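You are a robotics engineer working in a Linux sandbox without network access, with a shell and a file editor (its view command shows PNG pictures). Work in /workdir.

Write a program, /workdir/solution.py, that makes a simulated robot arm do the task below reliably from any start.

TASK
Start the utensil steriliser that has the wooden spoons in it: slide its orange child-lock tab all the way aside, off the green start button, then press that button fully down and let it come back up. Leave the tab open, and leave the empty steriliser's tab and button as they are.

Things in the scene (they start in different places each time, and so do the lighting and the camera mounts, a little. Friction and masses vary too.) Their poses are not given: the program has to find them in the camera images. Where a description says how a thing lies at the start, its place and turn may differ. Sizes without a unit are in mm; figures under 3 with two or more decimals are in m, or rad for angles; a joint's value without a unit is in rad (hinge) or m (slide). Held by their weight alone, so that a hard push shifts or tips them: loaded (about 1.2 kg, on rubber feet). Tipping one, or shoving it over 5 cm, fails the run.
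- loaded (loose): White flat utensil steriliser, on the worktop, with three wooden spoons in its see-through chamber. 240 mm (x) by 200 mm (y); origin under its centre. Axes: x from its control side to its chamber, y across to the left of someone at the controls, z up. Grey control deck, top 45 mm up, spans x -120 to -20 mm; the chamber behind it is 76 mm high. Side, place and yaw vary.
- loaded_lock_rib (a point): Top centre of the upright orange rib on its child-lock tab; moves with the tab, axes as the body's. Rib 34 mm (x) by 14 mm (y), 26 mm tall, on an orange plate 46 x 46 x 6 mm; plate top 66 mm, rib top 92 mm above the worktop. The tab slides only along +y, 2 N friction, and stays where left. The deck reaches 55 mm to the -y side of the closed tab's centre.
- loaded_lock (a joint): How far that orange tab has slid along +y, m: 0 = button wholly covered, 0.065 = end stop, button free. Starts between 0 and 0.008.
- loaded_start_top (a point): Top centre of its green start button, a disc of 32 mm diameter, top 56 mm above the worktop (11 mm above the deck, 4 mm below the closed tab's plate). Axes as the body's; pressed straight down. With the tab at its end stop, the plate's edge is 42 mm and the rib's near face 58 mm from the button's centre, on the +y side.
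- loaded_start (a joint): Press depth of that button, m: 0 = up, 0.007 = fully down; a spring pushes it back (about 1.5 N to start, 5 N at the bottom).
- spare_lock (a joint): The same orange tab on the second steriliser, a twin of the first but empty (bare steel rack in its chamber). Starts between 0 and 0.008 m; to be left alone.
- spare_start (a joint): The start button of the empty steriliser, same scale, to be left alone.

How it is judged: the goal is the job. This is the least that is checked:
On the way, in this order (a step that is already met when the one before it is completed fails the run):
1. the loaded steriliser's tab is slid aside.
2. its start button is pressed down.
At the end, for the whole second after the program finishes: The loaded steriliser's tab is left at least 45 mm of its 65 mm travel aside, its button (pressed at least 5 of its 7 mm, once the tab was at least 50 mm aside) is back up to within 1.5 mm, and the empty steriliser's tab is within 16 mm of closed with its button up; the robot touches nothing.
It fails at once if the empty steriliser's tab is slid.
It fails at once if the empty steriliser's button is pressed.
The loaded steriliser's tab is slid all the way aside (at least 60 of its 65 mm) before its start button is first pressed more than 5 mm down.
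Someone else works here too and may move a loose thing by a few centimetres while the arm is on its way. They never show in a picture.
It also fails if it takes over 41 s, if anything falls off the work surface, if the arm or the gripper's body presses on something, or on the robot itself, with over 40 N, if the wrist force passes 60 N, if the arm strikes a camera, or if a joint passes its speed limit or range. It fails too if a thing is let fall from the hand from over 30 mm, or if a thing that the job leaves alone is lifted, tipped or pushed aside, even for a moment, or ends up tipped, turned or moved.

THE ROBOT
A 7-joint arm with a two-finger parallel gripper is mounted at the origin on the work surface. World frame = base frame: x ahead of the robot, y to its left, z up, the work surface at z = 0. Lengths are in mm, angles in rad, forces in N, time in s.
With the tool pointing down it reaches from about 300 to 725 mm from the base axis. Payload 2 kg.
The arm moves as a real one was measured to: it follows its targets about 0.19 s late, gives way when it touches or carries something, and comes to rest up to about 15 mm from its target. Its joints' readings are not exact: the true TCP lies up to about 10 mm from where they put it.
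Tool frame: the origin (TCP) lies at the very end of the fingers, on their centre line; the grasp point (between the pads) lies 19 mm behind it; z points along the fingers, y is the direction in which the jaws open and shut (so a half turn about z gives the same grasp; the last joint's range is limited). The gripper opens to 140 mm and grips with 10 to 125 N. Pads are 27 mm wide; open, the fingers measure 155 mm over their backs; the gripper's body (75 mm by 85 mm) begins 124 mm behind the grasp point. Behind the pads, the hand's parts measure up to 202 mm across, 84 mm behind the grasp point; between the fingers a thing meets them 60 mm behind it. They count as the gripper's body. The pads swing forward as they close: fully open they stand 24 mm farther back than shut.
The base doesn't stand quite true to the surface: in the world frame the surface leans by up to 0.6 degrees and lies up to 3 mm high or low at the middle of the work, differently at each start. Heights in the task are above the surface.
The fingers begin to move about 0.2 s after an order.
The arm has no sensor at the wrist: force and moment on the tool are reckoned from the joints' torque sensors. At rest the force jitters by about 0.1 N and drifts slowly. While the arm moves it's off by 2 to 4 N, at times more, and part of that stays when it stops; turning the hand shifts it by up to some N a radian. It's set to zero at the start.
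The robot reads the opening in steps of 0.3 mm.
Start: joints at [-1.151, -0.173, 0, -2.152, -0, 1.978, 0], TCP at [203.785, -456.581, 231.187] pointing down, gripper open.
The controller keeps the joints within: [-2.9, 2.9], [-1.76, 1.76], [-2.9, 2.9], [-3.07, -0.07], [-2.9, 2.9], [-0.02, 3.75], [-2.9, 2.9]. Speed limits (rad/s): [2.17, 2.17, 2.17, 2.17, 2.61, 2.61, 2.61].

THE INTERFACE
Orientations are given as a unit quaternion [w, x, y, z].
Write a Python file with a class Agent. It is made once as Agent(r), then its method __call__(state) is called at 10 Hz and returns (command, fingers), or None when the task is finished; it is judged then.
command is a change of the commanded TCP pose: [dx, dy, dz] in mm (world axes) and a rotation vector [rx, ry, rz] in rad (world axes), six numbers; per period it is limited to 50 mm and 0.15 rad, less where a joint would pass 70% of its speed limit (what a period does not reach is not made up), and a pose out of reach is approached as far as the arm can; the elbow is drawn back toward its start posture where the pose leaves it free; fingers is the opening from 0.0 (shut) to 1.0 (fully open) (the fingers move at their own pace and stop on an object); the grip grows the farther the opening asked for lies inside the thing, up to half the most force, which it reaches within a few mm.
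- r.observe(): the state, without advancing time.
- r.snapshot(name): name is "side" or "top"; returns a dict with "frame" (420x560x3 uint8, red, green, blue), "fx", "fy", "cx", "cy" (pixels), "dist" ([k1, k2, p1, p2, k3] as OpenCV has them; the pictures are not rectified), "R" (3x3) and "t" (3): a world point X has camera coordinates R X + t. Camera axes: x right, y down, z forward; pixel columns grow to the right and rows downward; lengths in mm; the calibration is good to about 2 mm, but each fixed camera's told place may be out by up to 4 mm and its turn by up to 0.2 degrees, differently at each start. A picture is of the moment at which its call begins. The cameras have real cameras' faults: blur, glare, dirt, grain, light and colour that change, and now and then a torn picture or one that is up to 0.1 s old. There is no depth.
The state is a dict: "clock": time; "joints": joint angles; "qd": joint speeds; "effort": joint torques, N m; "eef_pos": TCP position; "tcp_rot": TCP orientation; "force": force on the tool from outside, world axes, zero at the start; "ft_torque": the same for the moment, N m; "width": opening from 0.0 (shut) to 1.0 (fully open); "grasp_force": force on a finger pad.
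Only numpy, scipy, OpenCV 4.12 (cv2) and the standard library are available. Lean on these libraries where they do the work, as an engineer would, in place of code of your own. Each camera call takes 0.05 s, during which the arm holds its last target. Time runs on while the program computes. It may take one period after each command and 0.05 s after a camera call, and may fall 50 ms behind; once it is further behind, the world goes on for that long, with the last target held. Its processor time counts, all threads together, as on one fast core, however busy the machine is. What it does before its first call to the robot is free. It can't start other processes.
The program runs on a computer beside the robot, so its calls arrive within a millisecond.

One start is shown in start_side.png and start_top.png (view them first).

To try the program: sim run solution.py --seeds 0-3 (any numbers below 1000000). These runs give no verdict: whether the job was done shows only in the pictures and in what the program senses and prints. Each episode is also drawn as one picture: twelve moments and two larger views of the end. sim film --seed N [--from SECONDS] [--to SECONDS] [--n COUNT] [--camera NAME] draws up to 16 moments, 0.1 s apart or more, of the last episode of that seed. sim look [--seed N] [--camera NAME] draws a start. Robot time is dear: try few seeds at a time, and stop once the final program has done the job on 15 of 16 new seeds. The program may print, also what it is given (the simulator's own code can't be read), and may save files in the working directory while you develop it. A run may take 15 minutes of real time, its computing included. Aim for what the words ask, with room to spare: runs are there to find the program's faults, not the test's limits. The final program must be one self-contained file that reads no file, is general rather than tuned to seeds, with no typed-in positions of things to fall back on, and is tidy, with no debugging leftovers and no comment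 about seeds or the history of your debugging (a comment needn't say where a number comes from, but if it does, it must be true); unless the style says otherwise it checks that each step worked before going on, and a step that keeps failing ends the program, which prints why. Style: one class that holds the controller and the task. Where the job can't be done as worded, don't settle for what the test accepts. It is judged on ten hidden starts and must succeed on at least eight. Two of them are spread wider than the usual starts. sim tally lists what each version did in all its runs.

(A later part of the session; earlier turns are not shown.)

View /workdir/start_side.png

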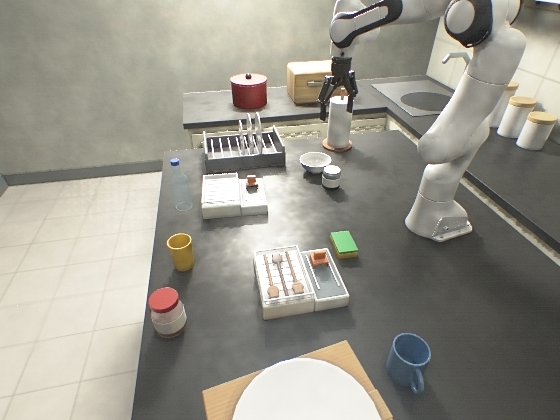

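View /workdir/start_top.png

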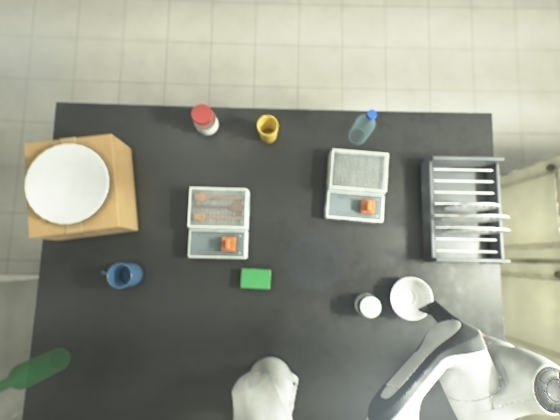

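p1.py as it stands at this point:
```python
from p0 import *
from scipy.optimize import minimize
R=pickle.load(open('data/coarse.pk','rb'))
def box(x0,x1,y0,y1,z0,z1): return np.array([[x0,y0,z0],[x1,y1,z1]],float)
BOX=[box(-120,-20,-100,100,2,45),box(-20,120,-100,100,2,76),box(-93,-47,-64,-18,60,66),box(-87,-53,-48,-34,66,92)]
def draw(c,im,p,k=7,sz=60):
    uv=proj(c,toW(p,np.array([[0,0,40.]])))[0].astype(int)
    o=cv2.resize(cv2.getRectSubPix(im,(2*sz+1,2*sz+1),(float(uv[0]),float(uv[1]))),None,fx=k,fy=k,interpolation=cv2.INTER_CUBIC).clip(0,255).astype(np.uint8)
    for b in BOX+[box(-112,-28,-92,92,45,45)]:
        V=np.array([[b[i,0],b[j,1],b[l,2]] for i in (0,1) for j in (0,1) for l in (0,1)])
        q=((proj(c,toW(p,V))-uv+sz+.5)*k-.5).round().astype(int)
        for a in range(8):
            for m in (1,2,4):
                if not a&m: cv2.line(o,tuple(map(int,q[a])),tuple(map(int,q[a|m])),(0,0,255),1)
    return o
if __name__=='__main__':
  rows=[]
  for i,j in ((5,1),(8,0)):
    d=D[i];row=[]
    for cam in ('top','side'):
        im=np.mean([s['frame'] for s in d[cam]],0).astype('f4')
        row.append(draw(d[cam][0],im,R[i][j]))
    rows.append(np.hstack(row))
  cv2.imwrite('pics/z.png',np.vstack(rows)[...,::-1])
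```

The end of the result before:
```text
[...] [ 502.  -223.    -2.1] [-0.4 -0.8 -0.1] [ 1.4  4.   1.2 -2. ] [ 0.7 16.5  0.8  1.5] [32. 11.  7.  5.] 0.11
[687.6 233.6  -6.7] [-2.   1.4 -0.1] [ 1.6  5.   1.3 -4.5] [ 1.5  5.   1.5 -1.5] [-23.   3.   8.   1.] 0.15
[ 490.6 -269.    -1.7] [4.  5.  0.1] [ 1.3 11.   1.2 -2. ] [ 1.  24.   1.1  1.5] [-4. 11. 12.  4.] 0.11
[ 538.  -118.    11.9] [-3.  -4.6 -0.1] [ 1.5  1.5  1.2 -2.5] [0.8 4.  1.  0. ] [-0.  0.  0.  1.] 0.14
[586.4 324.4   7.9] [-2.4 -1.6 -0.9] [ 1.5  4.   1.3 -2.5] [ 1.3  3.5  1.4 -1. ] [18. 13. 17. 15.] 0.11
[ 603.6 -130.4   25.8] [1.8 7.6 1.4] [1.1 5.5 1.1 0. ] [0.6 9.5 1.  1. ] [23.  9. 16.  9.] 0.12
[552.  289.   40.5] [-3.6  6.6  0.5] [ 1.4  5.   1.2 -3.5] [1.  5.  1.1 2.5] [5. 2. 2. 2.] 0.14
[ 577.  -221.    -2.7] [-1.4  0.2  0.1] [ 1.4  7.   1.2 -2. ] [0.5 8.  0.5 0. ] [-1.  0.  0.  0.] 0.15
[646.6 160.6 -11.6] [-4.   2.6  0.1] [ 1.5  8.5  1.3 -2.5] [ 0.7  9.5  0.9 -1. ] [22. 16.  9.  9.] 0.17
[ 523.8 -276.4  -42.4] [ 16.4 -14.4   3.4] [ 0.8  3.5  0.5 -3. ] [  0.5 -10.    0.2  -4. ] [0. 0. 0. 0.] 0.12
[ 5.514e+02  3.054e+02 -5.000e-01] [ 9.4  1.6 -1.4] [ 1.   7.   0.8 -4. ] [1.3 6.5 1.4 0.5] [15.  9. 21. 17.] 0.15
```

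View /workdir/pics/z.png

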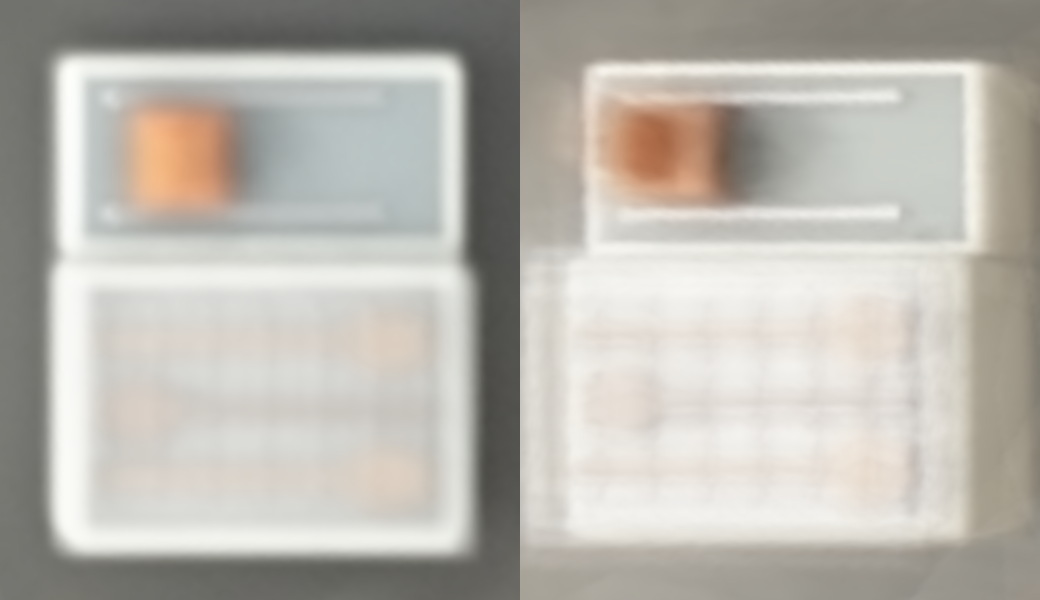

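```bash
cd /workdir; cat > gen_exp.py <<'E'
import re
src=''.join(open(f).read().split("if __name__")[0] for f in ('p0.py','p1.py','p2.py'))
src=re.sub(r'^(from p\d import \*|D=\[.*|R=pickle.*)$','',src,flags=re.M)
open('exp1.py','w').write(src+'''
from scipy.spatial.transform import Rotation as Rot
class Agent:
    def __init__(s,r):
        s.r=r;s.g=s.run();s.log=[];s.pics=[];s.tag=''
    def __call__(s,st):
        s.st=st
        c=next(s.g,None)
        if c is None:
            pickle.dump((s.log,s.pics,s.p),open('/workdir/data/e%d.pkl'%s.p[0],'wb'));print(s.p);return None
        s.log.append((s.tag,dict(st),s.T.copy()))
        return c,0.
    def snap(s):
        s.pics.append((s.tag,s.st,s.r.snapshot('top'),s.r.snapshot('side')))
    def go(s,P,T,R=None):
        a=s.T.copy();n=int(T*10);rv=np.zeros(3) if R is None else (R*s.R.inv()).as_rotvec()
        u0=0
        for i in range(1,n+1):
            u=i/n;u=u*u*(3-2*u);d=(P-a)*(u-u0);s.T=s.T+d
            yield np.r_[d,rv*(u-u0)];u0=u
        if R is not None:s.R=R
    def wait(s,n):
        for _ in range(n): yield np.zeros(6)
    def goto(s,P,T):
        yield from s.go(P+s.b,T); yield from s.wait(5)
        e=P-s.st['eef_pos'];s.b=s.b+e
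        yield from s.go(P+s.b,.2); yield from s.wait(5)
    def guard(s,d,v,lim,F):
        f0=s.st['force'].copy();p0=s.st['eef_pos'].copy()
        while -(s.st['force']-f0)@d<F and (s.st['eef_pos']-p0)@d<lim:
            s.T=s.T+d*v/10;yield np.r_[d*v/10,0,0,0]
        yield from s.wait(5)
    def run(s):
        s.T=s.st['eef_pos'].copy();s.R=Rot.from_quat(s.st['tcp_rot'],scalar_first=True);s.b=np.zeros(3)
        fr=[s.r.snapshot('top') for _ in range(3)];c=fr[0];im=np.mean([f['frame'] for f in fr],0).astype('f4')
        ps=[refine(c,im,p)[0] for p,_ in coarse(c,im)[:2]]
        def w(p):
            a=samp(im,proj(c,toW(p,grid(np.arange(0,100,3),np.arange(-80,80,3),55))));return (a[...,0]-a[...,2]).std()
        p=s.p=max(ps,key=w);W=lambda *x:toW(p,np.array(x,float))
        s.snap()
        R=Rot.from_euler('z',p[2])*Rot.from_euler('x',np.pi)
        s.tag='travel';yield from s.go(W(-72,40,200),3,R);yield from s.wait(5);s.snap()
        s.tag='hover';yield from s.goto(W(-72,40,115),1);s.snap()
        fr=[s.r.snapshot('top') for _ in range(2)]
        s.tag='low';yield from s.goto(W(-72,40,70),.8);s.snap()
        dn=np.array([0,0,-1.]);ey=W(0,1,0)-W(0,0,0)
        s.tag='touch';yield from s.guard(dn,15,45,6);s.snap()
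        dz=s.st['eef_pos'][2]-45
        s.tag='up';yield from s.go(W(-72,40,115+dz)+s.b,.8)
        s.tag='over';yield from s.goto(W(-72,-80,115+dz),1.2);s.snap()
        s.tag='down';yield from s.goto(W(-72,-80,76+dz),.8);s.snap()
        s.tag='push';yield from s.guard(ey,25,100,8);s.snap()
        s.tag='back';yield from s.goto(W(-72,-45,76+dz),1);s.snap()
        s.tag='press';yield from s.guard(dn,12,35,10);s.snap()
        s.tag='lift';yield from s.go(W(-72,-45,130)+s.b,1.5);yield from s.wait(5);s.snap()
''')
E
python3 gen_exp.py; sim run exp1.py --seeds 2-3; ls data pics
```

```text
seed 2: ran (33.21 s, 0.76 s of it while the program computed)
  peaks (forces smoothed over 0.04 s; joint_speed as a share of its limit): {'wrist_N': 11.54, 'joint_speed': 0.36}
  printed:
    [ 6.78625000e+02  2.12625000e+02 -2.66666667e-02]
seed 3: ran (32.64 s, 0.69 s of it while the program computed)
  peaks (forces smoothed over 0.04 s; joint_speed as a share of its limit): {'wrist_N': 12.48, 'joint_speed': 0.17}
  printed:
    [ 6.40625000e+02 -1.83625000e+02  2.89992599e-01]
seed 2 drawn, picture: /workdir/pics/film_14_2.png
seed 3 drawn, picture: /workdir/pics/film_14_3.png
2 run
data:
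coarse.pk
e640.pkl
e678.pkl
g00_-18166.pkl
g01_-42273.pkl
g02_-30691.pkl
g03_-11970.pkl
g04_-18652.pkl
g05_-39346.pkl
g06_-23201.pkl
g07_-23912.pkl
g08_-56558.pkl
g09_-12909.pkl
g10_-49604.pkl
g11_-7755.pkl

pics:
film_14_2.png
film_14_3.png
look_1.png
look_2.png
look_3.png
look_4.png
look_5.png
m_side.png
m_top.png
z.png
z2.png
```

```bash
cd /workdir; cat > v1.py <<'E'
from p1 import *
np.set_printoptions(suppress=True,linewidth=200,precision=1)
for n in (678,640):
    log,pics,p=pickle.load(open(f'data/e{n}.pkl','rb'))
    Rz=lambda v: toW([0,0,-p[2]],v)
    for i,(tag,st,T) in enumerate(log):
        if n==678 or tag in('touch','push','press','lift') and i%2: print(f"{tag:6s} {st['clock']:.2f}",Rz(st['eef_pos']-[p[0],p[1],0]),Rz(T-st['eef_pos']),Rz(st['force']))
    rows=[]
    for k in (2,3):
        row=[]
        for q in pics[1:]:
            c=q[k];uv=proj(c,toW(p,np.array([[-40,0,70.]])))[0]
            row.append(cv2.resize(cv2.getRectSubPix(c['frame'],(130,130),(float(uv[0]),float(uv[1]))),None,fx=3,fy=3,interpolation=cv2.INTER_CUBIC))
        rows+= [np.hstack(row[:5]),np.hstack(row[5:10])]
    cv2.imwrite(f'pics/e{n}.png',np.vstack(rows)[...,::-1])
E
python3 v1.py
```

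View /workdir/pics/e678.png

View /workdir/pics/e640.png

View /workdir/pics/film_14_2.png

```text
travel 0.00 [-456.9 -681.6  230.6] [ 1.3  2.4 -0.1] [0. 0. 0.]
travel 1.11 [-456.9 -681.6  230.6] [ 4.9  9.2 -0.4] [ 0.1 -0.2 -0. ]
travel 1.21 [-456.7 -681.4  230.6] [10.6 20.1 -0.8] [-0.3 -0.2  0.4]
travel 1.31 [-455.3 -680.   229.8] [17.2 33.5 -0.7] [-0.6 -0.3  0.4]
travel 1.41 [-451.5 -675.2  227.8] [23.1 47.1  0.5] [ 0.2 -1.1 -0.5]
travel 1.51 [-444.9 -665.9  225.8] [28.1 59.4  1.6] [-0.4 -2.3 -1.1]
travel 1.61 [-436.  -652.2  224.5] [32.2 70.1  1.8] [ 0.5 -1.7 -0.4]
travel 1.71 [-424.6 -634.1  224. ] [35.3 79.1  1.2] [-1.1 -0.9 -1.1]
travel 1.81 [-411.2 -612.1  223.9] [37.4 86.4  0.1] [-0.1 -2.1 -1.1]
travel 1.91 [-396.2 -586.7  223.6] [39.2 92.2 -1. ] [-0.1 -0.9  1.1]
travel 2.01 [-380.2 -558.4  223.1] [40.7 96.7 -1.8] [-0.  -0.9 -0.3]
travel 2.11 [-363.5 -527.7  222.2] [ 42.1 100.1  -2.3] [-0.7 -1.  -0.7]
travel 2.21 [-346.3 -494.9  221. ] [ 43.6 102.4  -2.7] [-0.2  0.6 -0.2]
travel 2.31 [-329.  -460.5  219.8] [ 45.4 103.7  -2.9] [-0.5  0.3  0.5]
travel 2.41 [-311.9 -424.8  218.5] [ 47.5 104.   -3.2] [ 1.1 -0.2  0.2]
travel 2.51 [-295.4 -388.4  217.3] [ 50.2 103.7  -3.5] [ 1.  -0.  -0.1]
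travel 2.61 [-280.5 -352.   215.2] [ 54.3 102.9  -2.9] [ 0.4 -0.8 -0.3]
travel 2.71 [-266.2 -316.6  213.4] [ 58.7 102.6  -2.7] [ 0.3 -0.1  0.5]
travel 2.81 [-250.7 -282.1  212.7] [ 61.4 102.2  -3.3] [ 0.   0.2 -0.2]
travel 2.91 [-233.8 -246.6  212.2] [62.1 99.6 -4.3] [-0.3  0.3 -1.1]
travel 3.01 [-216.8 -210.   211.7] [61.6 94.1 -5.1] [-0.6  0.6 -0.3]
travel 3.11 [-200.4 -176.2  211. ] [60.9 89.7 -5.7] [0.5 0.9 0.3]
travel 3.21 [-184.4 -145.   210.3] [59.3 85.5 -6.1] [-0.2  0.6  0. ]
travel 3.31 [-168.5 -115.4  209.5] [56.4 80.4 -6.3] [-0.3  0.2  1.1]
travel 3.41 [-151.9  -87.1  208.6] [51.4 73.6 -6.3] [0.1 1.6 0.3]
travel 3.51 [-135.3  -60.1  207.3] [44.6 65.  -5.8] [ 0.2 -0.3 -0.2]
travel 3.61 [-121.1  -35.   205.5] [38.3 54.8 -4.6] [0.8 0.9 0.3]
travel 3.71 [-109.5  -12.6  203.8] [32.6 43.4 -3.4] [-0.2  1.2 -0.1]
travel 3.81 [-99.6   5.9 202.1] [26.3 31.7 -2. ] [-0.7  2.2  1.3]
travel 3.91 [-91.3  20.5 200.5] [19.3 19.5 -0.5] [0.1 2.2 0.7]
travel 4.01 [-84.7  31.2 198.8] [12.7  8.8  1.2] [0.9 1.4 0. ]
travel 4.11 [-80.2  38.  197.1] [8.2 2.  2.9] [1.4 1.1 0.9]
travel 4.21 [-77.2  40.7 195.9] [ 5.2 -0.7  4.1] [-0.7  1.4  1.2]
travel 4.31 [-74.9  40.3 195.5] [ 2.9 -0.3  4.5] [0.6 1.2 0.8]
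travel 4.41 [-73.3  38.9 195.7] [1.3 1.1 4.3] [2.2 1.7 1.4]
hover  4.51 [-71.9  37.8 195.9] [-0.1  2.2  1.8] [1.  2.3 1.3]
hover  4.71 [-70.4  36.7 195.3] [-1.6  3.3 -4.2] [1.2 1.8 1.7]
hover  4.81 [-70.3  36.2 194.7] [ -1.7   3.8 -13. ] [1.6 2.  1. ]
hover  4.91 [-70.4  35.6 193.3] [ -1.6   4.4 -23.2] [1.4 1.5 1.4]
hover  5.01 [-71.3  34.9 189.5] [ -0.7   5.1 -32. ] [1.  2.1 0.6]
hover  5.11 [-72.1  34.6 181.9] [  0.1   5.4 -37. ] [0.7 0.9 0.7]
hover  5.21 [-72.2  34.8 170.5] [  0.2   5.2 -37.2] [-1.   0.8  1.1]
hover  5.31 [-72.3  35.  157.1] [  0.3   5.  -33.2] [-0.2  1.6  0.1]
hover  5.41 [-72.4  35.1 143.5] [  0.4   4.9 -26.1] [-0.8  1.7  1.1]
hover  5.51 [-72.6  35.  131.3] [  0.6   5.  -16.3] [-0.8  0.9 -0.5]
hover  5.61 [-72.8  35.  121.8] [ 0.8  5.  -6.8] [-0.2  1.4 -0.7]
hover  5.71 [-73.   34.9 115.7] [ 1.   5.1 -0.7] [0.2 0.4 0.2]
hover  5.81 [-73.   34.9 113.3] [1.  5.1 1.7] [-0.3  0.5  0.8]
hover  5.91 [-72.7  35.2 112.9] [0.7 4.8 2.1] [-0.3  1.   1.3]
hover  6.01 [-72.5  35.5 112.5] [0.5 4.5 2.5] [-0.4  1.2  1.4]
hover  6.11 [-72.5  35.6 112.1] [0.7 6.6 4.4] [-0.2  1.4  1.1]
hover  6.21 [-72.5  35.7 111.7] [0.9 8.7 6.3] [-0.1  1.1  1.2]
hover  6.31 [-72.7  36.1 111.3] [1.2 8.3 6.6] [0.7 0.3 0.7]
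hover  6.41 [-73.3  37.4 111. ] [1.8 7.  6.9] [0.4 0.7 0.4]
hover  6.51 [-73.7  38.9 111.1] [2.2 5.5 6.8] [-0.8  0.4  0.1]
hover  6.61 [-73.8  39.8 111.2] [2.3 4.6 6.7] [-0.9  0.8 -0. ]
hover  6.71 [-73.7  39.9 111.2] [2.2 4.5 6.8] [-0.6  0.6 -0.1]
low    6.81 [-73.5  39.7 111.1] [2.  4.7 4.9] [-0.1  0.6  0. ]
low    7.11 [-73.3  39.4 111. ] [ 1.8  5.  -0.1] [-0.5  0.8  0.2]
low    7.21 [-73.2  39.3 110.9] [ 1.7  5.1 -7.2] [-0.7  1.   0.4]
low    7.31 [-72.8  39.3 110.8] [  1.3   5.1 -15.4] [-0.8  0.9  0.5]
low    7.41 [-72.2  39.4 109.5] [  0.7   5.  -22.3] [-0.5  1.6  1.2]
low    7.51 [-72.2  39.5 104.9] [  0.6   4.9 -24.9] [-1.   1.3  0.1]
low    7.61 [-72.5  39.5  97.2] [  1.    4.9 -22.3] [-0.2  0.8  0.5]
low    7.71 [-72.8  39.4  88.2] [  1.3   5.  -15.3] [ 0.3  0.6 -1.6]
low    7.81 [-73.1  39.3  80. ] [ 1.6  5.1 -7.1] [-0.8  1.6 -1.6]
low    7.91 [-73.2  39.2  74.4] [ 1.6  5.2 -1.4] [-0.   0.5 -1.2]
low    8.01 [-73.   39.2  71.9] [1.5 5.2 1. ] [ 0.4  0.3 -0.1]
low    8.11 [-72.7  39.4  71.7] [1.2 5.  1.2] [0.4 0.6 0.6]
low    8.21 [-72.6  39.6  71.7] [1.1 4.8 1.3] [0.2 0.8 0.3]
low    8.31 [-72.6  39.6  71.6] [1.3 4.9 0.5] [0.  0.7 0.3]
low    8.41 [-72.6  39.7  71.5] [ 1.6  5.1 -0.2] [0.2 0.7 0.5]
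low    8.51 [-72.5  39.7  71.4] [ 1.5  5.1 -0.1] [0.3 0.6 0.3]
low    8.61 [-72.4  39.7  71.4] [ 1.5  5.  -0.1] [0.2 0.4 0.3]
low    8.71 [-72.4  39.7  71.3] [1.4 5.  0. ] [0.1 0.4 0.2]
low    8.81 [-72.4  39.8  71.3] [1.4 5.  0.1] [0.4 0.2 0.2]
low    8.91 [-72.4  39.8  71.2] [1.4 5.  0.1] [0.4 0.4 0.2]
touch  9.01 [-72.4  39.8  71.2] [ 1.4  5.  -1.3] [0.4 0.4 0.2]
touch  9.21 [-72.4  39.8  71.1] [ 1.4  5.  -2.8] [0.3 0.3 0.2]
touch  9.31 [-72.3  39.8  71.1] [ 1.3  5.  -4.2] [0.4 0.3 0.1]
touch  9.41 [-72.1  39.8  70.8] [ 1.2  4.9 -5.4] [0.1 0.3 0.4]
touch  9.51 [-72.1  39.9  69.8] [ 1.1  4.9 -6. ] [-0.1 -0.1  0.5]
touch  9.61 [-72.1  39.9  68.3] [ 1.2  4.9 -6. ] [-0.4  0.4  0.8]
touch  9.71 [-72.2  39.9  66.6] [ 1.2  4.9 -5.7] [-0.1  0.6  1.1]
touch  9.81 [-72.2  39.9  64.9] [ 1.3  4.9 -5.5] [-0.7  1.   0.7]
touch  9.91 [-72.2  39.9  63.3] [ 1.3  4.9 -5.4] [-0.3  0.5 -0.5]
touch  10.01 [-72.2  39.9  61.8] [ 1.2  4.8 -5.4] [-0.4  0.6 -0.1]
touch  10.11 [-72.2  39.9  60.3] [ 1.2  4.8 -5.5] [-0.1  0.6 -0.6]
touch  10.21 [-72.2  39.9  58.8] [ 1.2  4.8 -5.5] [ 0.   0.6 -0.7]
touch  10.31 [-72.2  40.   57.4] [ 1.2  4.8 -5.5] [ 0.4  0.5 -0.9]
touch  10.41 [-72.2  40.   55.9] [ 1.3  4.8 -5.5] [ 0.   0.5 -0.5]
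touch  10.51 [-72.2  40.   54.4] [ 1.3  4.8 -5.5] [-0.3  0.4 -1. ]
touch  10.61 [-72.2  40.   52.9] [ 1.3  4.8 -5.5] [-0.4  0.1 -0.2]
touch  10.71 [-72.2  40.1  52.7] [ 1.2  4.7 -6.9] [-0.9  0.1  2.8]
touch  10.81 [-72.2  40.1  52.7] [ 1.2  4.7 -8.4] [-1.1  0.   3.4]
touch  10.91 [-72.2  40.   52.7] [ 1.3  4.7 -9.9] [-1.2 -0.3  3.8]
touch  11.01 [-72.2  40.1  52.7] [  1.3   4.7 -11.3] [-1.3 -0.4  4.4]
touch  11.11 [-72.2  40.1  52.6] [  1.3   4.7 -12.8] [-1.5 -0.4  5.5]
touch  11.21 [-72.2  40.1  52.6] [  1.3   4.7 -12.8] [-1.8 -0.6  6.5]
touch  11.31 [-72.2  40.1  52.6] [  1.3   4.7 -12.7] [-2.  -0.7  7.4]
touch  11.41 [-72.2  40.1  52.6] [  1.3   4.7 -12.7] [-2.2 -0.7  7.7]
touch  11.51 [-72.2  40.1  52.5] [  1.3   4.7 -12.7] [-2.2 -0.8  7.9]
touch  11.61 [-72.2  40.1  52.5] [  1.3   4.7 -12.7] [-2.3 -0.7  8.2]
up     11.71 [-72.3  40.1  52.5] [ 1.3  4.7 -9.1] [-2.3 -0.9  8.4]
up     11.91 [-72.3  40.1  52.5] [1.3 4.7 0.4] [-2.3 -0.8  8.8]
up     12.01 [-72.2  40.1  52.6] [ 1.3  4.7 13.8] [-1.9 -0.8  6.8]
up     12.11 [-72.1  40.1  52.9] [ 1.2  4.7 29. ] [-1.1 -0.4  1.5]
up     12.21 [-71.5  40.3  54. ] [ 0.5  4.4 43.3] [ 0.2 -0.1 -1.8]
up     12.31 [-68.6  41.4  60. ] [-2.3  3.3 50.8] [ 1.   0.5 -1.8]
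up     12.41 [-66.5  42.1  72.2] [-4.4  2.6 48.1] [ 0.1  0.5 -1.3]
up     12.51 [-65.3  42.5  88.2] [-5.6  2.3 35.7] [ 1.1  0.9 -0.7]
over   12.61 [-64.9  42.7 103.9] [-6.  -0.3 20. ] [-0.1  0.3 -0.3]
over   12.71 [-65.1  42.7 115.2] [-5.8 -6.9  8.6] [-0.4  0.7  1.9]
over   12.81 [-65.5  42.  120.3] [ -5.4 -16.    3.5] [-0.9  1.1  0.8]
over   12.91 [-65.   39.4 120.9] [ -5.9 -25.8   2.9] [-0.6  1.1 -0.4]
over   13.01 [-63.5  33.8 120.1] [ -7.4 -34.2   3.7] [-0.4  1.6 -0.3]
over   13.11 [-62.3  24.7 118.6] [ -8.7 -39.9   5.2] [0.2 1.1 0.1]
over   13.21 [-61.7  11.9 117.4] [ -9.2 -42.    6.4] [-0.7  1.7 -0.4]
over   13.31 [-61.6  -3.4 117.2] [ -9.3 -40.7   6.7] [ 0.   2.  -0.1]
over   13.41 [-62.1 -19.9 117.7] [ -8.9 -36.6   6.2] [-0.1 -0.1 -0.3]
over   13.51 [-63.  -35.9 118.5] [ -8.  -30.4   5.4] [-1.1  1.2  0.2]
over   13.61 [-63.7 -50.4 119.3] [ -7.2 -22.5   4.6] [ 0.7  1.3 -0.7]
over   13.71 [-64.5 -62.6 119.7] [ -6.5 -12.7   4.2] [ 0.1  0.3 -1.1]
over   13.81 [-65.3 -71.8 119.8] [-5.7 -3.4  4. ] [ 1.1  0.5 -0.7]
over   13.91 [-66.1 -77.5 119.9] [-4.8  2.2  4. ] [ 1.   0.3 -0.8]
over   14.01 [-66.9 -79.5 119.9] [-4.   4.3  4. ] [ 0.2  0.8 -1.3]
over   14.11 [-67.4 -79.7 119.9] [-3.5  4.4  4. ] [ 0.5  1.2 -1.1]
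over   14.21 [-67.6 -79.7 119.8] [-3.3  4.5  4.1] [ 0.8  1.3 -1.1]
over   14.31 [-67.7 -79.8 119.7] [-5.4  4.4  5.6] [ 0.7  1.5 -1.1]
over   14.41 [-67.7 -79.8 119.6] [-7.6  4.3  7.1] [ 0.8  1.6 -0.9]
over   14.51 [-68.1 -79.8 119.8] [-7.2  4.4  6.9] [ 1.   1.5 -1.2]
over   14.61 [-69.2 -80.  120.5] [-6.1  4.5  6.2] [ 1.   2.1 -0.7]
over   14.71 [-70.2 -79.9 121.6] [-5.   4.5  5.1] [ 1.   1.4 -1.3]
over   14.81 [-71.  -79.8 122.5] [-4.3  4.3  4.2] [ 0.3  1.6 -1.3]
over   14.91 [-71.4 -79.7 122.9] [-3.8  4.2  3.8] [ 0.4  1.5 -1.1]
down   15.01 [-71.8 -79.6 122.9] [-3.5  4.1  2.2] [ 0.3  1.8 -0.9]
down   15.21 [-72.1 -79.5 122.6] [-3.2  4.  -2. ] [-0.2  1.9 -0.8]
down   15.31 [-72.2 -79.4 122.2] [-3.   3.9 -7.8] [ 0.2  2.1 -0.7]
down   15.41 [-72.5 -79.4 120.8] [ -2.8   3.9 -13.6] [0.9 2.  0.4]
down   15.51 [-73.3 -79.4 117.8] [ -1.9   3.9 -17.8] [-0.1  2.8  1.4]
down   15.61 [-74.8 -79.6 113.4] [ -0.5   4.1 -19.6] [-0.4  2.4  0.6]
down   15.71 [-76.1 -79.8 107.7] [  0.8   4.3 -18.3] [-0.3  0.7  0.5]
down   15.81 [-76.9 -80.  101.1] [  1.6   4.5 -13.4] [-0.8  2.2 -0.8]
down   15.91 [-77.4 -80.1  94.8] [ 2.1  4.6 -7.1] [-0.6  2.7  0.4]
down   16.01 [-77.6 -80.2  90. ] [ 2.3  4.7 -2.3] [-0.7  1.2  1.5]
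down   16.11 [-77.5 -80.2  87.7] [2.2 4.7 0. ] [-1.   1.7  1.2]
down   16.21 [-77.3 -80.1  87.4] [2.  4.6 0.3] [-0.3  1.5  1.4]
down   16.31 [-77.1 -80.   87.5] [1.8 4.5 0.3] [-0.2  1.3  1.2]
down   16.41 [-77.1 -79.9  87.5] [ 4.3  4.4 -1.7] [-0.2  1.3  0.9]
down   16.51 [-77.  -79.9  87.5] [ 6.8  4.3 -3.7] [-0.1  1.3  0.9]
down   16.61 [-76.8 -79.9  87.4] [ 6.6  4.4 -3.6] [-0.5  1.7  1.2]
down   16.71 [-76.2 -80.2  86.7] [ 6.   4.7 -2.9] [-0.1  1.2  0.7]
down   16.81 [-75.9 -80.6  85.3] [ 5.7  5.1 -1.5] [-0.2  0.5  0. ]
down   16.91 [-75.8 -80.9  84.2] [ 5.6  5.3 -0.4] [-0.5  0.2  0.5]
down   17.01 [-75.8 -80.9  83.7] [5.6 5.3 0.1] [-0.3  0.4  0. ]
push   17.11 [-75.8 -80.7  83.7] [5.6 7.7 0.1] [-0.4  0.4  0. ]
push   17.31 [-75.8 -80.5  83.7] [ 5.6 10.   0.1] [-0.5  0.4 -0.2]
push   17.41 [-76.  -79.9  83.7] [ 5.7 11.9  0.1] [-0.6  0.4 -0.5]
push   17.51 [-76.3 -78.3  83.7] [ 6.1 12.7  0.1] [ 0.2  0.3 -1.2]
push   17.61 [-76.9 -76.1  83.7] [ 6.6 13.1  0.1] [ 0.1  0.2 -0.6]
push   17.71 [-77.4 -73.9  83.6] [ 7.2 13.3  0.1] [ 0.2  0.4 -0.4]
push   17.81 [-77.6 -71.7  83.7] [ 7.4 13.7  0.1] [-0.8  1.  -0.2]
push   17.91 [-77.6 -69.6  83.7] [ 7.4 14.   0.1] [-0.5  0.8 -0.2]
push   18.01 [-77.4 -67.5  83.7] [ 7.1 14.4  0.1] [ 0.1  0.8 -0.2]
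push   18.11 [-77.1 -65.3  83.6] [ 6.9 14.8  0.2] [-0.2  1.   0.6]
push   18.21 [-76.8 -63.   83.5] [ 6.6 14.9  0.2] [0.3 1.5 1.2]
push   18.31 [-76.6 -60.4  83.5] [ 6.4 14.9  0.3] [-0.1  2.1  0.9]
push   18.41 [-76.5 -58.3  83.5] [ 6.3 15.3  0.3] [-1.1  0.3  1.8]
push   18.51 [-76.5 -57.6  83.5] [ 6.3 17.1  0.3] [-1.1 -0.1  1.5]
push   18.61 [-76.5 -56.6  83.5] [ 6.2 18.6  0.3] [-1.5 -0.1  1.2]
push   18.71 [-76.5 -54.7  83.5] [ 6.2 19.2  0.3] [-1.2 -0.8  1.4]
push   18.81 [-76.4 -52.2  83.5] [ 6.2 19.1  0.3] [-1.1 -0.   1.2]
push   18.91 [-76.4 -49.3  83.5] [ 6.2 18.8  0.3] [-1.2  0.3  1. ]
push   19.01 [-76.3 -46.5  83.5] [ 6.1 18.4  0.3] [-2.1  0.1  1. ]
push   19.11 [-76.3 -43.7  83.5] [ 6.1 18.2  0.2] [-2.3 -0.2  0.8]
push   19.21 [-76.3 -41.1  83.5] [ 6.  18.1  0.2] [-1.9 -0.   1. ]
push   19.31 [-76.2 -38.5  83.5] [ 6.  17.9  0.3] [-1.5 -0.2  1.4]
push   19.41 [-76.1 -35.9  83.5] [ 5.9 17.8  0.3] [-1.4 -1.   0.7]
push   19.51 [-76.  -33.3  83.4] [ 5.8 17.7  0.3] [-1.2 -0.5  0.6]
push   19.61 [-75.8 -30.7  83.4] [ 5.6 17.6  0.4] [-2.6 -0.7  1.3]
push   19.71 [-75.7 -28.1  83.3] [ 5.4 17.5  0.5] [-2.1 -1.4  1.1]
push   19.81 [-75.6 -25.5  83.3] [ 5.4 17.5  0.5] [-1.6 -0.9  0.9]
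push   19.91 [-75.6 -23.   83.3] [ 5.4 17.4  0.4] [-1.5 -0.7  0.2]
push   20.01 [-75.6 -20.5  83.4] [ 5.4 17.4  0.4] [-1.3 -0.8 -0. ]
push   20.11 [-75.6 -17.9  83.4] [ 5.4 17.4  0.4] [-2.3 -1.1 -0.1]
push   20.21 [-75.6 -15.4  83.4] [ 5.3 17.3  0.4] [-2.4 -1.   0. ]
push   20.31 [-75.6 -12.9  83.4] [ 5.3 17.3  0.3] [-2.2 -1.1  0.3]
push   20.41 [-75.5 -10.4  83.5] [ 5.3 17.3  0.3] [-2.  -1.4 -0. ]
push   20.51 [-75.5  -7.8  83.5] [ 5.3 17.3  0.3] [-1.7 -1.5  0.3]
push   20.61 [-75.5  -5.3  83.5] [ 5.3 17.3  0.3] [-1.6 -1.1  0.5]
push   20.71 [-75.5  -2.8  83.5] [ 5.3 17.2  0.2] [-1.3 -1.3  0.5]
push   20.81 [-75.5  -0.3  83.6] [ 5.3 17.2  0.2] [-1.7 -1.6  0.6]
push   20.91 [-75.6   1.7  83.6] [ 5.3 17.8  0.2] [-1.1 -3.4  0.6]
push   21.01 [-75.5   1.9  83.7] [ 5.3 20.   0.1] [-1.4 -3.3  0.7]
push   21.11 [-75.5   2.1  83.7] [ 5.3 22.4  0.1] [-1.3 -3.2  0.8]
push   21.21 [-75.3   3.2  83.7] [ 5.  23.8  0.1] [-1.7 -4.   1.2]
push   21.31 [-74.9   5.4  83.7] [ 4.6 24.   0.1] [-1.1 -3.4  0.8]
push   21.41 [-74.4   8.3  83.7] [ 4.2 23.7  0.1] [-0.5 -3.9  0.4]
push   21.51 [-74.   11.2  83.7] [ 3.8 23.2  0. ] [-0.6 -3.8  1.5]
push   21.61 [-73.6  13.9  83.8] [ 3.4 23.   0. ] [-0.4 -4.2  1.3]
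push   21.71 [-73.4  16.5  83.8] [ 3.1 23.  -0. ] [-0.3 -4.1  1.9]
push   21.81 [-73.1  18.9  83.8] [ 2.9 23.  -0. ] [-0.1 -4.3  1.7]
push   21.91 [-72.9  21.3  83.8] [ 2.7 20.6 -0. ] [-0.  -5.5  1.3]
push   22.01 [-72.7  23.8  83.9] [ 2.5 18.2 -0.1] [ 0.6 -5.8  1.2]
push   22.11 [-72.5  25.7  83.9] [ 2.3 16.2 -0.1] [ 0.6 -4.9  1.2]
push   22.21 [-72.4  26.6  83.9] [ 2.2 15.4 -0.1] [ 0.2 -4.1  1.8]
push   22.31 [-72.4  26.6  83.9] [ 2.2 15.3 -0.1] [ 0.3 -4.2  1.7]
back   22.41 [-72.4  26.6  83.9] [ 2.2 13.  -0.1] [ 0.3 -4.4  1.7]
back   22.61 [-72.4  26.6  83.9] [ 2.2  6.7 -0.1] [ 0.2 -4.5  1.5]
back   22.71 [-72.4  26.5  83.9] [ 2.2 -2.4 -0.1] [ 0.  -3.9  1.6]
back   22.81 [-72.2  26.2  83.9] [  2.  -13.3  -0.1] [-0.9 -1.8  1.6]
back   22.91 [-71.9  25.4  83.8] [  1.7 -24.7  -0. ] [0.1 1.  0.2]
back   23.01 [-70.7  21.8  83.6] [  0.5 -33.3   0.2] [-0.3  2.5  0.9]
back   23.11 [-69.   13.1  82.1] [ -1.3 -35.9   1.7] [-0.9  1.5  0.3]
back   23.21 [-67.3   0.4  79.7] [ -2.9 -32.4   4. ] [0.3 2.2 0.3]
back   23.31 [-65.8 -13.5  78. ] [ -4.4 -24.8   5.8] [-0.9  1.3 -0.2]
back   23.41 [-64.9 -26.1  77.5] [ -5.4 -14.5   6.3] [-0.6  0.7 -0.1]
back   23.51 [-64.7 -35.7  77.8] [-5.5 -4.8  6. ] [-0.8 -0.4  0.7]
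back   23.61 [-65.2 -41.5  78.5] [-5.1  0.9  5.3] [-0.2  1.  -0.1]
back   23.71 [-66.  -43.4  79.1] [-4.3  2.8  4.7] [-0.6  1.1  0.1]
back   23.81 [-66.6 -43.6  79.4] [-3.6  3.   4.4] [-0.9  0.6  0.5]
back   23.91 [-66.9 -43.7  79.4] [-3.3  3.1  4.4] [-0.5  0.9  1. ]
back   24.01 [-67.  -43.7  79.3] [-5.7  2.5  6.6] [-0.4  1.3  0.7]
back   24.11 [-67.1 -43.7  79.2] [-8.1  1.9  8.8] [-0.2  1.5  1. ]
back   24.21 [-67.6 -43.9  79.4] [-7.6  2.   8.6] [0.3 1.5 0.7]
back   24.31 [-68.7 -44.2  80.5] [-6.5  2.4  7.5] [-0.1  1.   0.5]
back   24.41 [-69.9 -44.6  82.1] [-5.3  2.7  5.9] [-0.   0.5  0.4]
back   24.51 [-70.6 -44.8  83.4] [-4.6  2.9  4.7] [0.2 0.8 0.1]
back   24.61 [-71.1 -45.   83.9] [-4.1  3.1  4.1] [0.5 0.5 0.7]
press  24.71 [-71.5 -45.1  83.8] [-3.7  3.2  3. ] [0.3 0.2 0.6]
press  24.91 [-71.9 -45.2  83.5] [-3.3  3.3  2.1] [0.4 0.1 0.9]
press  25.01 [-72.1 -45.3  83.3] [-3.1  3.4  1.2] [0.3 0.1 0.7]
press  25.11 [-72.3 -45.3  82.7] [-2.9  3.5  0.5] [0.4 0.5 0.5]
press  25.21 [-72.6 -45.4  82. ] [-2.6  3.6  0.1] [ 0.5  0.6 -0.2]
press  25.31 [-73.  -45.6  81.1] [-2.2  3.7 -0.3] [ 0.5  0.8 -0.9]
press  25.41 [-73.4 -45.7  80.3] [-1.8  3.8 -0.6] [-0.1  0.8 -0.5]
press  25.51 [-73.7 -45.8  79.4] [-1.5  3.9 -1. ] [-0.5  0.7  0.2]
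press  25.61 [-74.  -45.8  78.6] [-1.2  4.  -1.4] [-0.4  0.5  0.4]
press  25.71 [-74.3 -45.9  77.8] [-0.9  4.1 -1.8] [-0.2  0.3  0. ]
press  25.81 [-74.6 -46.   77. ] [-0.6  4.1 -2.2] [0.1 0.7 0.2]
press  25.91 [-74.9 -46.   76.2] [-0.3  4.1 -2.6] [0.5 0.4 0.1]
press  26.01 [-75.3 -46.   75.4] [ 0.1  4.2 -3. ] [0.8 0.9 0.8]
press  26.11 [-75.6 -46.1  74.7] [ 0.4  4.2 -3.4] [1.  0.3 0.4]
press  26.21 [-75.9 -46.1  73.9] [ 0.7  4.3 -3.9] [0.8 0.1 0.7]
press  26.31 [-76.2 -46.2  73.1] [ 1.   4.3 -4.3] [ 0.2 -0.1 -0.4]
press  26.41 [-76.5 -46.2  72.3] [ 1.3  4.4 -4.7] [-0.2  0.1 -0.2]
press  26.51 [-76.7 -46.3  71.4] [ 1.5  4.4 -4.9] [-0.1 -0.1 -0.5]
press  26.61 [-76.8 -46.2  70.2] [ 1.6  4.4 -5. ] [-0.6 -1.1 -0.6]
press  26.71 [-76.9 -46.2  69. ] [ 1.7  4.4 -5. ] [-0.8 -1.5 -0.3]
press  26.81 [-76.9 -46.2  67.7] [ 1.7  4.3 -4.9] [-1.  -1.1  0.3]
press  26.91 [-76.9 -46.2  66.5] [ 1.7  4.3 -4.9] [-0.9 -1.   0.6]
press  27.01 [-76.9 -46.1  65.3] [ 1.7  4.3 -4.9] [-0.9 -0.6  0.3]
press  27.11 [-76.9 -46.1  64.1] [ 1.7  4.2 -4.9] [-1.  -0.5  0.2]
press  27.21 [-76.9 -46.1  62.9] [ 1.7  4.2 -4.9] [-0.6 -0.2  0.2]
press  27.31 [-76.9 -46.   62.3] [ 1.7  4.2 -5.5] [-1.2 -0.4  1.6]
press  27.41 [-76.9 -46.   62.2] [ 1.7  4.2 -6.6] [-1.2 -0.7  1.9]
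press  27.51 [-76.9 -46.   61.9] [ 1.7  4.2 -7.5] [-1.3 -0.6  2.2]
press  27.61 [-76.9 -46.   61.3] [ 1.7  4.2 -8. ] [-1.3 -0.8  2.4]
press  27.71 [-76.9 -46.   60.5] [ 1.7  4.1 -8.5] [-0.8 -0.1  2.8]
press  27.81 [-76.9 -46.   59.8] [ 1.7  4.1 -9. ] [-0.9  0.1  3.2]
press  27.91 [-76.9 -46.   59.1] [ 1.7  4.1 -9.5] [-1.1 -0.2  3.7]
press  28.01 [-76.9 -46.   58.5] [  1.7   4.1 -10.1] [-0.8  0.2  3.6]
press  28.11 [-76.8 -45.9  57.9] [  1.6   4.1 -10.6] [-0.7  0.4  3.8]
press  28.21 [-76.8 -45.9  57.2] [  1.6   4.1 -11.2] [-0.8  0.6  4.5]
press  28.31 [-76.8 -45.9  56.5] [  1.6   4.1 -11.7] [-1.1  0.3  4.4]
press  28.41 [-76.8 -45.9  55.9] [  1.6   4.  -12.3] [-1.1  0.3  5.1]
press  28.51 [-76.8 -45.9  55.2] [  1.6   4.  -12.8] [-0.6 -0.   5. ]
press  28.61 [-76.8 -45.9  55. ] [  1.6   4.  -13.8] [-1.  -0.2  6.7]
press  28.71 [-76.8 -45.9  55. ] [  1.6   4.  -15. ] [-1.  -0.5  7.1]
press  28.81 [-76.8 -45.9  54.9] [  1.6   4.  -16.1] [-1.1 -0.4  8.1]
press  28.91 [-76.8 -45.9  54.8] [  1.6   4.  -17.2] [-1.4 -0.3  8.9]
press  29.01 [-76.8 -45.9  54.8] [  1.6   4.  -18.4] [-1.5 -0.4  9.5]
press  29.11 [-76.8 -45.9  54.7] [  1.6   4.  -19.5] [-1.7 -0.7 10.2]
press  29.21 [-76.8 -45.8  54.6] [  1.6   4.  -19.4] [-2.  -0.9 10.9]
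press  29.31 [-76.8 -45.8  54.6] [  1.6   4.  -19.3] [-2.3 -0.9 11.6]
press  29.41 [-76.8 -45.8  54.6] [  1.6   4.  -19.3] [-2.4 -0.9 11.6]
press  29.51 [-76.8 -45.8  54.6] [  1.6   4.  -19.3] [-2.4 -0.9 11.6]
press  29.61 [-76.8 -45.8  54.6] [  1.6   4.  -19.3] [-2.4 -0.9 11.6]
lift   29.71 [-76.8 -45.8  54.6] [  1.6   4.  -18.1] [-2.4 -0.9 11.7]
lift   29.91 [-76.8 -45.8  54.6] [  1.6   4.  -14.5] [-2.4 -0.9 11.6]
lift   30.01 [-76.8 -45.8  54.6] [ 1.6  4.  -9. ] [-2.4 -0.8 11.6]
lift   30.11 [-76.8 -45.8  54.6] [ 1.6  4.  -1.9] [-2.4 -0.9 11.4]
lift   30.21 [-76.6 -45.8  54.9] [1.4 3.9 6.1] [-2.7 -0.7  8.7]
lift   30.31 [-76.5 -45.7  55.3] [ 1.3  3.9 14.9] [-2.9 -0.9  5.7]
lift   30.41 [-76.4 -45.7  56.2] [ 1.2  3.9 23.7] [-2.9 -0.4  4.4]
lift   30.51 [-76.5 -45.8  59.7] [ 1.3  3.9 30.1] [-2.5 -0.6  1.6]
lift   30.61 [-75.3 -45.4  65.8] [ 0.1  3.5 33.8] [-0.8  0.7 -0.5]
lift   30.71 [-72.8 -44.4  73.6] [-2.4  2.5 35.1] [-0.7  0.8 -1.4]
lift   30.81 [-71.5 -43.8  82.8] [-3.7  2.  34.2] [ 1.   1.4 -1. ]
lift   30.91 [-70.9 -43.6  92.7] [-4.3  1.7 31.4] [0.4 0.4 0.3]
lift   31.01 [-70.7 -43.5 102.5] [-4.5  1.7 27.2] [-0.5  0.2  0. ]
lift   31.11 [-70.7 -43.5 111.2] [-4.5  1.7 22. ] [ 0.2  0.8 -0.3]
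lift   31.21 [-70.8 -43.5 118.5] [-4.4  1.7 16. ] [-0.2  0.7 -0.1]
lift   31.31 [-71.  -43.6 123.8] [-4.3  1.7 10.7] [0.2 1.5 0.2]
lift   31.41 [-71.1 -43.6 127. ] [-4.1  1.7  7.5] [ 0.6  2.2 -0.2]
lift   31.51 [-71.2 -43.6 128.1] [-4.   1.7  6.4] [ 0.7  1.8 -0.6]
lift   31.61 [-71.4 -43.7 128.1] [-3.8  1.8  6.4] [ 0.6  1.9 -0.9]
lift   31.71 [-71.5 -43.7 128.1] [-3.7  1.8  6.4] [ 0.6  1.9 -0.6]
touch  8.94 [-72.4  39.4  70.4] [ 1.8 -1.8 -1.3] [-1.9  0.6 -2.1]
touch  9.24 [-72.5  39.   70.4] [ 1.9 -1.5 -4.3] [-2.   0.6 -2. ]
touch  9.44 [-72.5  38.9  69.2] [ 1.9 -1.3 -6.2] [-2.3  0.8 -2.1]
touch  9.64 [-72.7  38.9  66.1] [ 2.1 -1.4 -6. ] [-1.9  0.8 -1.7]
touch  9.84 [-72.8  38.8  62.8] [ 2.1 -1.3 -5.7] [-2.   0.4 -1.5]
touch  10.04 [-72.8  38.7  59.8] [ 2.1 -1.2 -5.7] [-1.9  0.9 -0.6]
touch  10.24 [-72.8  38.7  56.9] [ 2.2 -1.1 -5.8] [-2.1 -0.4 -1.1]
touch  10.44 [-72.8  38.6  53.9] [ 2.2 -1.1 -5.8] [-3.3  0.6 -1.6]
touch  10.64 [-72.8  38.6  50.9] [ 2.2 -1.  -5.8] [-2.7  0.5 -1.6]
touch  10.84 [-72.8  38.5  48. ] [ 2.2 -1.  -4.4] [-4.  1.  5.]
touch  11.04 [-72.8  38.5  48. ] [ 2.2 -0.9 -4.4] [-3.9  1.1  3.2]
touch  11.24 [-72.8  38.5  48. ] [ 2.2 -0.9 -4.4] [-3.9  1.2  3.4]
push   16.94 [-72.3 -79.2  80.7] [ 4.2  4.8 -1.2] [-1.6 -0.5 -0.8]
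push   17.14 [-71.3 -77.6  80.1] [ 3.2  8.2 -0.5] [-0.7 -0.2 -0.5]
push   17.34 [-69.8 -74.1  77.8] [1.7 9.7 1.7] [-1.4  0.6 -0.4]
push   17.54 [-68.6 -70.6  75.3] [ 0.5 11.1  4.2] [-1.8  0.4 -1.7]
push   17.74 [-68.  -66.7  74. ] [-0.1 12.3  5.6] [-1.5  0.2 -0.9]
push   17.94 [-67.8 -62.6  74.2] [-0.3 13.1  5.4] [-1.7 -1.4 -2.1]
push   18.14 [-67.9 -61.7  74.1] [-0.2 17.2  5.4] [-1.4 -2.8 -1.4]
push   18.34 [-67.8 -57.5  74.1] [-0.3 18.1  5.5] [-0.7 -3.6 -1.3]
push   18.54 [-67.8 -52.2  74. ] [-0.3 17.7  5.5] [-1.4 -3.8 -2.4]
push   18.74 [-67.8 -47.   74. ] [-0.3 17.6  5.5] [-2.  -2.1 -2.5]
push   18.94 [-67.8 -41.9  74. ] [-0.3 17.5  5.6] [-1.5 -2.3 -2.3]
push   19.14 [-67.8 -36.8  73.9] [-0.3 17.3  5.6] [-2.6 -2.3 -2.3]
push   19.34 [-67.8 -31.6  73.9] [-0.3 17.2  5.7] [-2.6 -2.4 -0.9]
push   19.54 [-67.8 -26.5  73.9] [-0.3 17.1  5.7] [-2.8 -3.1 -2. ]
push   19.74 [-67.8 -21.4  73.8] [-0.3 16.9  5.7] [-2.2 -2.4 -1.5]
push   19.94 [-67.8 -16.3  73.8] [-0.3 16.8  5.8] [-1.6 -1.4 -1. ]
push   20.14 [-67.7 -11.2  73.8] [-0.3 16.7  5.8] [-2.6 -1.7 -2.3]
push   20.34 [-67.7  -6.   73.7] [-0.4 16.6  5.8] [-4.3 -1.6 -1.9]
push   20.54 [-67.7  -1.   73.7] [-0.4 16.5  5.9] [-2.8 -2.3 -3. ]
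push   20.74 [-67.4   3.1  73.7] [-0.6 17.4  5.9] [-2.9 -3.  -2.2]
push   20.94 [-67.1   6.3  73.6] [-1.  19.3  5.9] [-1.7 -3.3 -2.8]
push   21.14 [-66.7  11.2  73.6] [-1.3 19.3  5.9] [-2.4 -3.1 -2.6]
push   21.34 [-66.4  16.6  73.6] [-1.7 19.   6. ] [-2.1 -3.7 -2.2]
push   21.54 [-66.2  21.7  73.6] [-1.9 16.4  6. ] [-1.4 -3.9 -2.8]
push   21.74 [-66.2  26.2  73.6] [-1.9 11.9  6. ] [-1.3 -3.3 -2.4]
push   21.94 [-66.2  27.3  73.6] [-1.9 10.7  6. ] [-1.2 -3.2 -1.8]
press  24.54 [-70.5 -44.8  77.9] [0.9 0.3 0.7] [-1.5  0.5 -1.7]
press  24.74 [-70.5 -44.8  77.8] [ 0.9  0.3 -1.7] [-1.7  0.5 -1.6]
press  24.94 [-71.  -44.5  76.5] [ 1.4 -0.  -2.8] [-1.5  0.6 -1.8]
press  25.14 [-71.7 -43.9  74.1] [ 2.1 -0.7 -2.8] [-1.7  1.5 -1.3]
press  25.34 [-72.5 -43.3  71.8] [ 2.9 -1.2 -2.9] [-1.8  0.8 -1.3]
press  25.54 [-73.2 -42.8  69.7] [ 3.6 -1.8 -3.1] [-1.9  0.9 -1.7]
press  25.74 [-73.9 -42.3  67.5] [ 4.3 -2.3 -3.4] [-2.2  0.4 -1.1]
press  25.94 [-74.7 -41.8  65.4] [ 5.1 -2.8 -3.6] [-1.6  0.  -1.1]
press  26.14 [-75.3 -41.3  63.2] [ 5.7 -3.2 -3.9] [-1.6  0.8 -1.8]
press  26.34 [-75.2 -41.5  61. ] [ 5.6 -3.1 -4.1] [-2.   1.  -1.8]
press  26.54 [-75.1 -41.6  59. ] [ 5.5 -2.9 -4.5] [-1.6  1.2 -0.5]
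press  26.74 [-75.1 -41.6  58.7] [ 5.5 -2.9 -6.6] [-2.1  1.1 -0.2]
press  26.94 [-75.1 -41.7  57.4] [ 5.5 -2.9 -7.7] [-1.8  0.8  0.8]
press  27.14 [-75.  -41.7  56. ] [ 5.4 -2.9 -8.7] [-2.1  0.7  1.3]
press  27.34 [-75.  -41.7  54.8] [ 5.4 -2.8 -9.9] [-3.   0.5  1.7]
press  27.54 [-75.  -41.7  53.5] [  5.4  -2.8 -11. ] [-3.7  1.2  1.8]
press  27.74 [-74.9 -41.7  52.2] [  5.3  -2.8 -12.1] [-3.5  0.5  2.2]
press  27.94 [-74.9 -41.7  52. ] [  5.3  -2.8 -14.3] [-4.4  0.4  4.4]
press  28.14 [-74.9 -41.7  51.9] [  5.3  -2.8 -16.6] [-4.7  0.6  5.4]
press  28.34 [-74.9 -41.7  51.9] [  5.3  -2.8 -19. ] [-5.   0.8  6.8]
press  28.54 [-74.9 -41.7  51.8] [  5.3  -2.8 -21.3] [-5.1  1.1  8. ]
press  28.74 [-74.9 -41.7  51.7] [  5.3  -2.8 -21.2] [-5.5  1.4  9.5]
press  28.94 [-74.9 -41.7  51.7] [  5.3  -2.8 -21.2] [-5.3  1.4  9.4]
lift   29.14 [-74.9 -41.7  51.7] [  5.3  -2.8 -19.9] [-5.4  1.4  9.5]
lift   29.44 [-74.9 -41.7  51.7] [  5.3  -2.8 -10.6] [-5.4  1.5  9.5]
lift   29.64 [-74.9 -41.8  51.9] [ 5.3 -2.7  4.9] [-5.2  1.6  6.9]
lift   29.84 [-74.6 -42.   52.8] [ 5.  -2.5 23.4] [-5.   1.9  2.4]
lift   30.04 [-71.6 -44.4  62.1] [ 1.9 -0.1 34.1] [-1.2  0.4 -0.4]
lift   30.24 [-67.8 -47.6  79.3] [-1.8  3.1 34.8] [-1.8 -0.3 -1.9]
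lift   30.44 [-67.1 -48.3  99.4] [-2.5  3.7 27.7] [-1.8 -0.5 -1.5]
lift   30.64 [-67.2 -48.2 115.8] [-2.4  3.6 16.2] [-2.3  0.9 -1.5]
lift   30.84 [-67.4 -48.  124.5] [-2.2  3.4  7.4] [-2.3  0.5 -0.4]
lift   31.04 [-67.6 -47.7 125.6] [-2.   3.2  6.3] [-2.1  0.5 -0.5]
```

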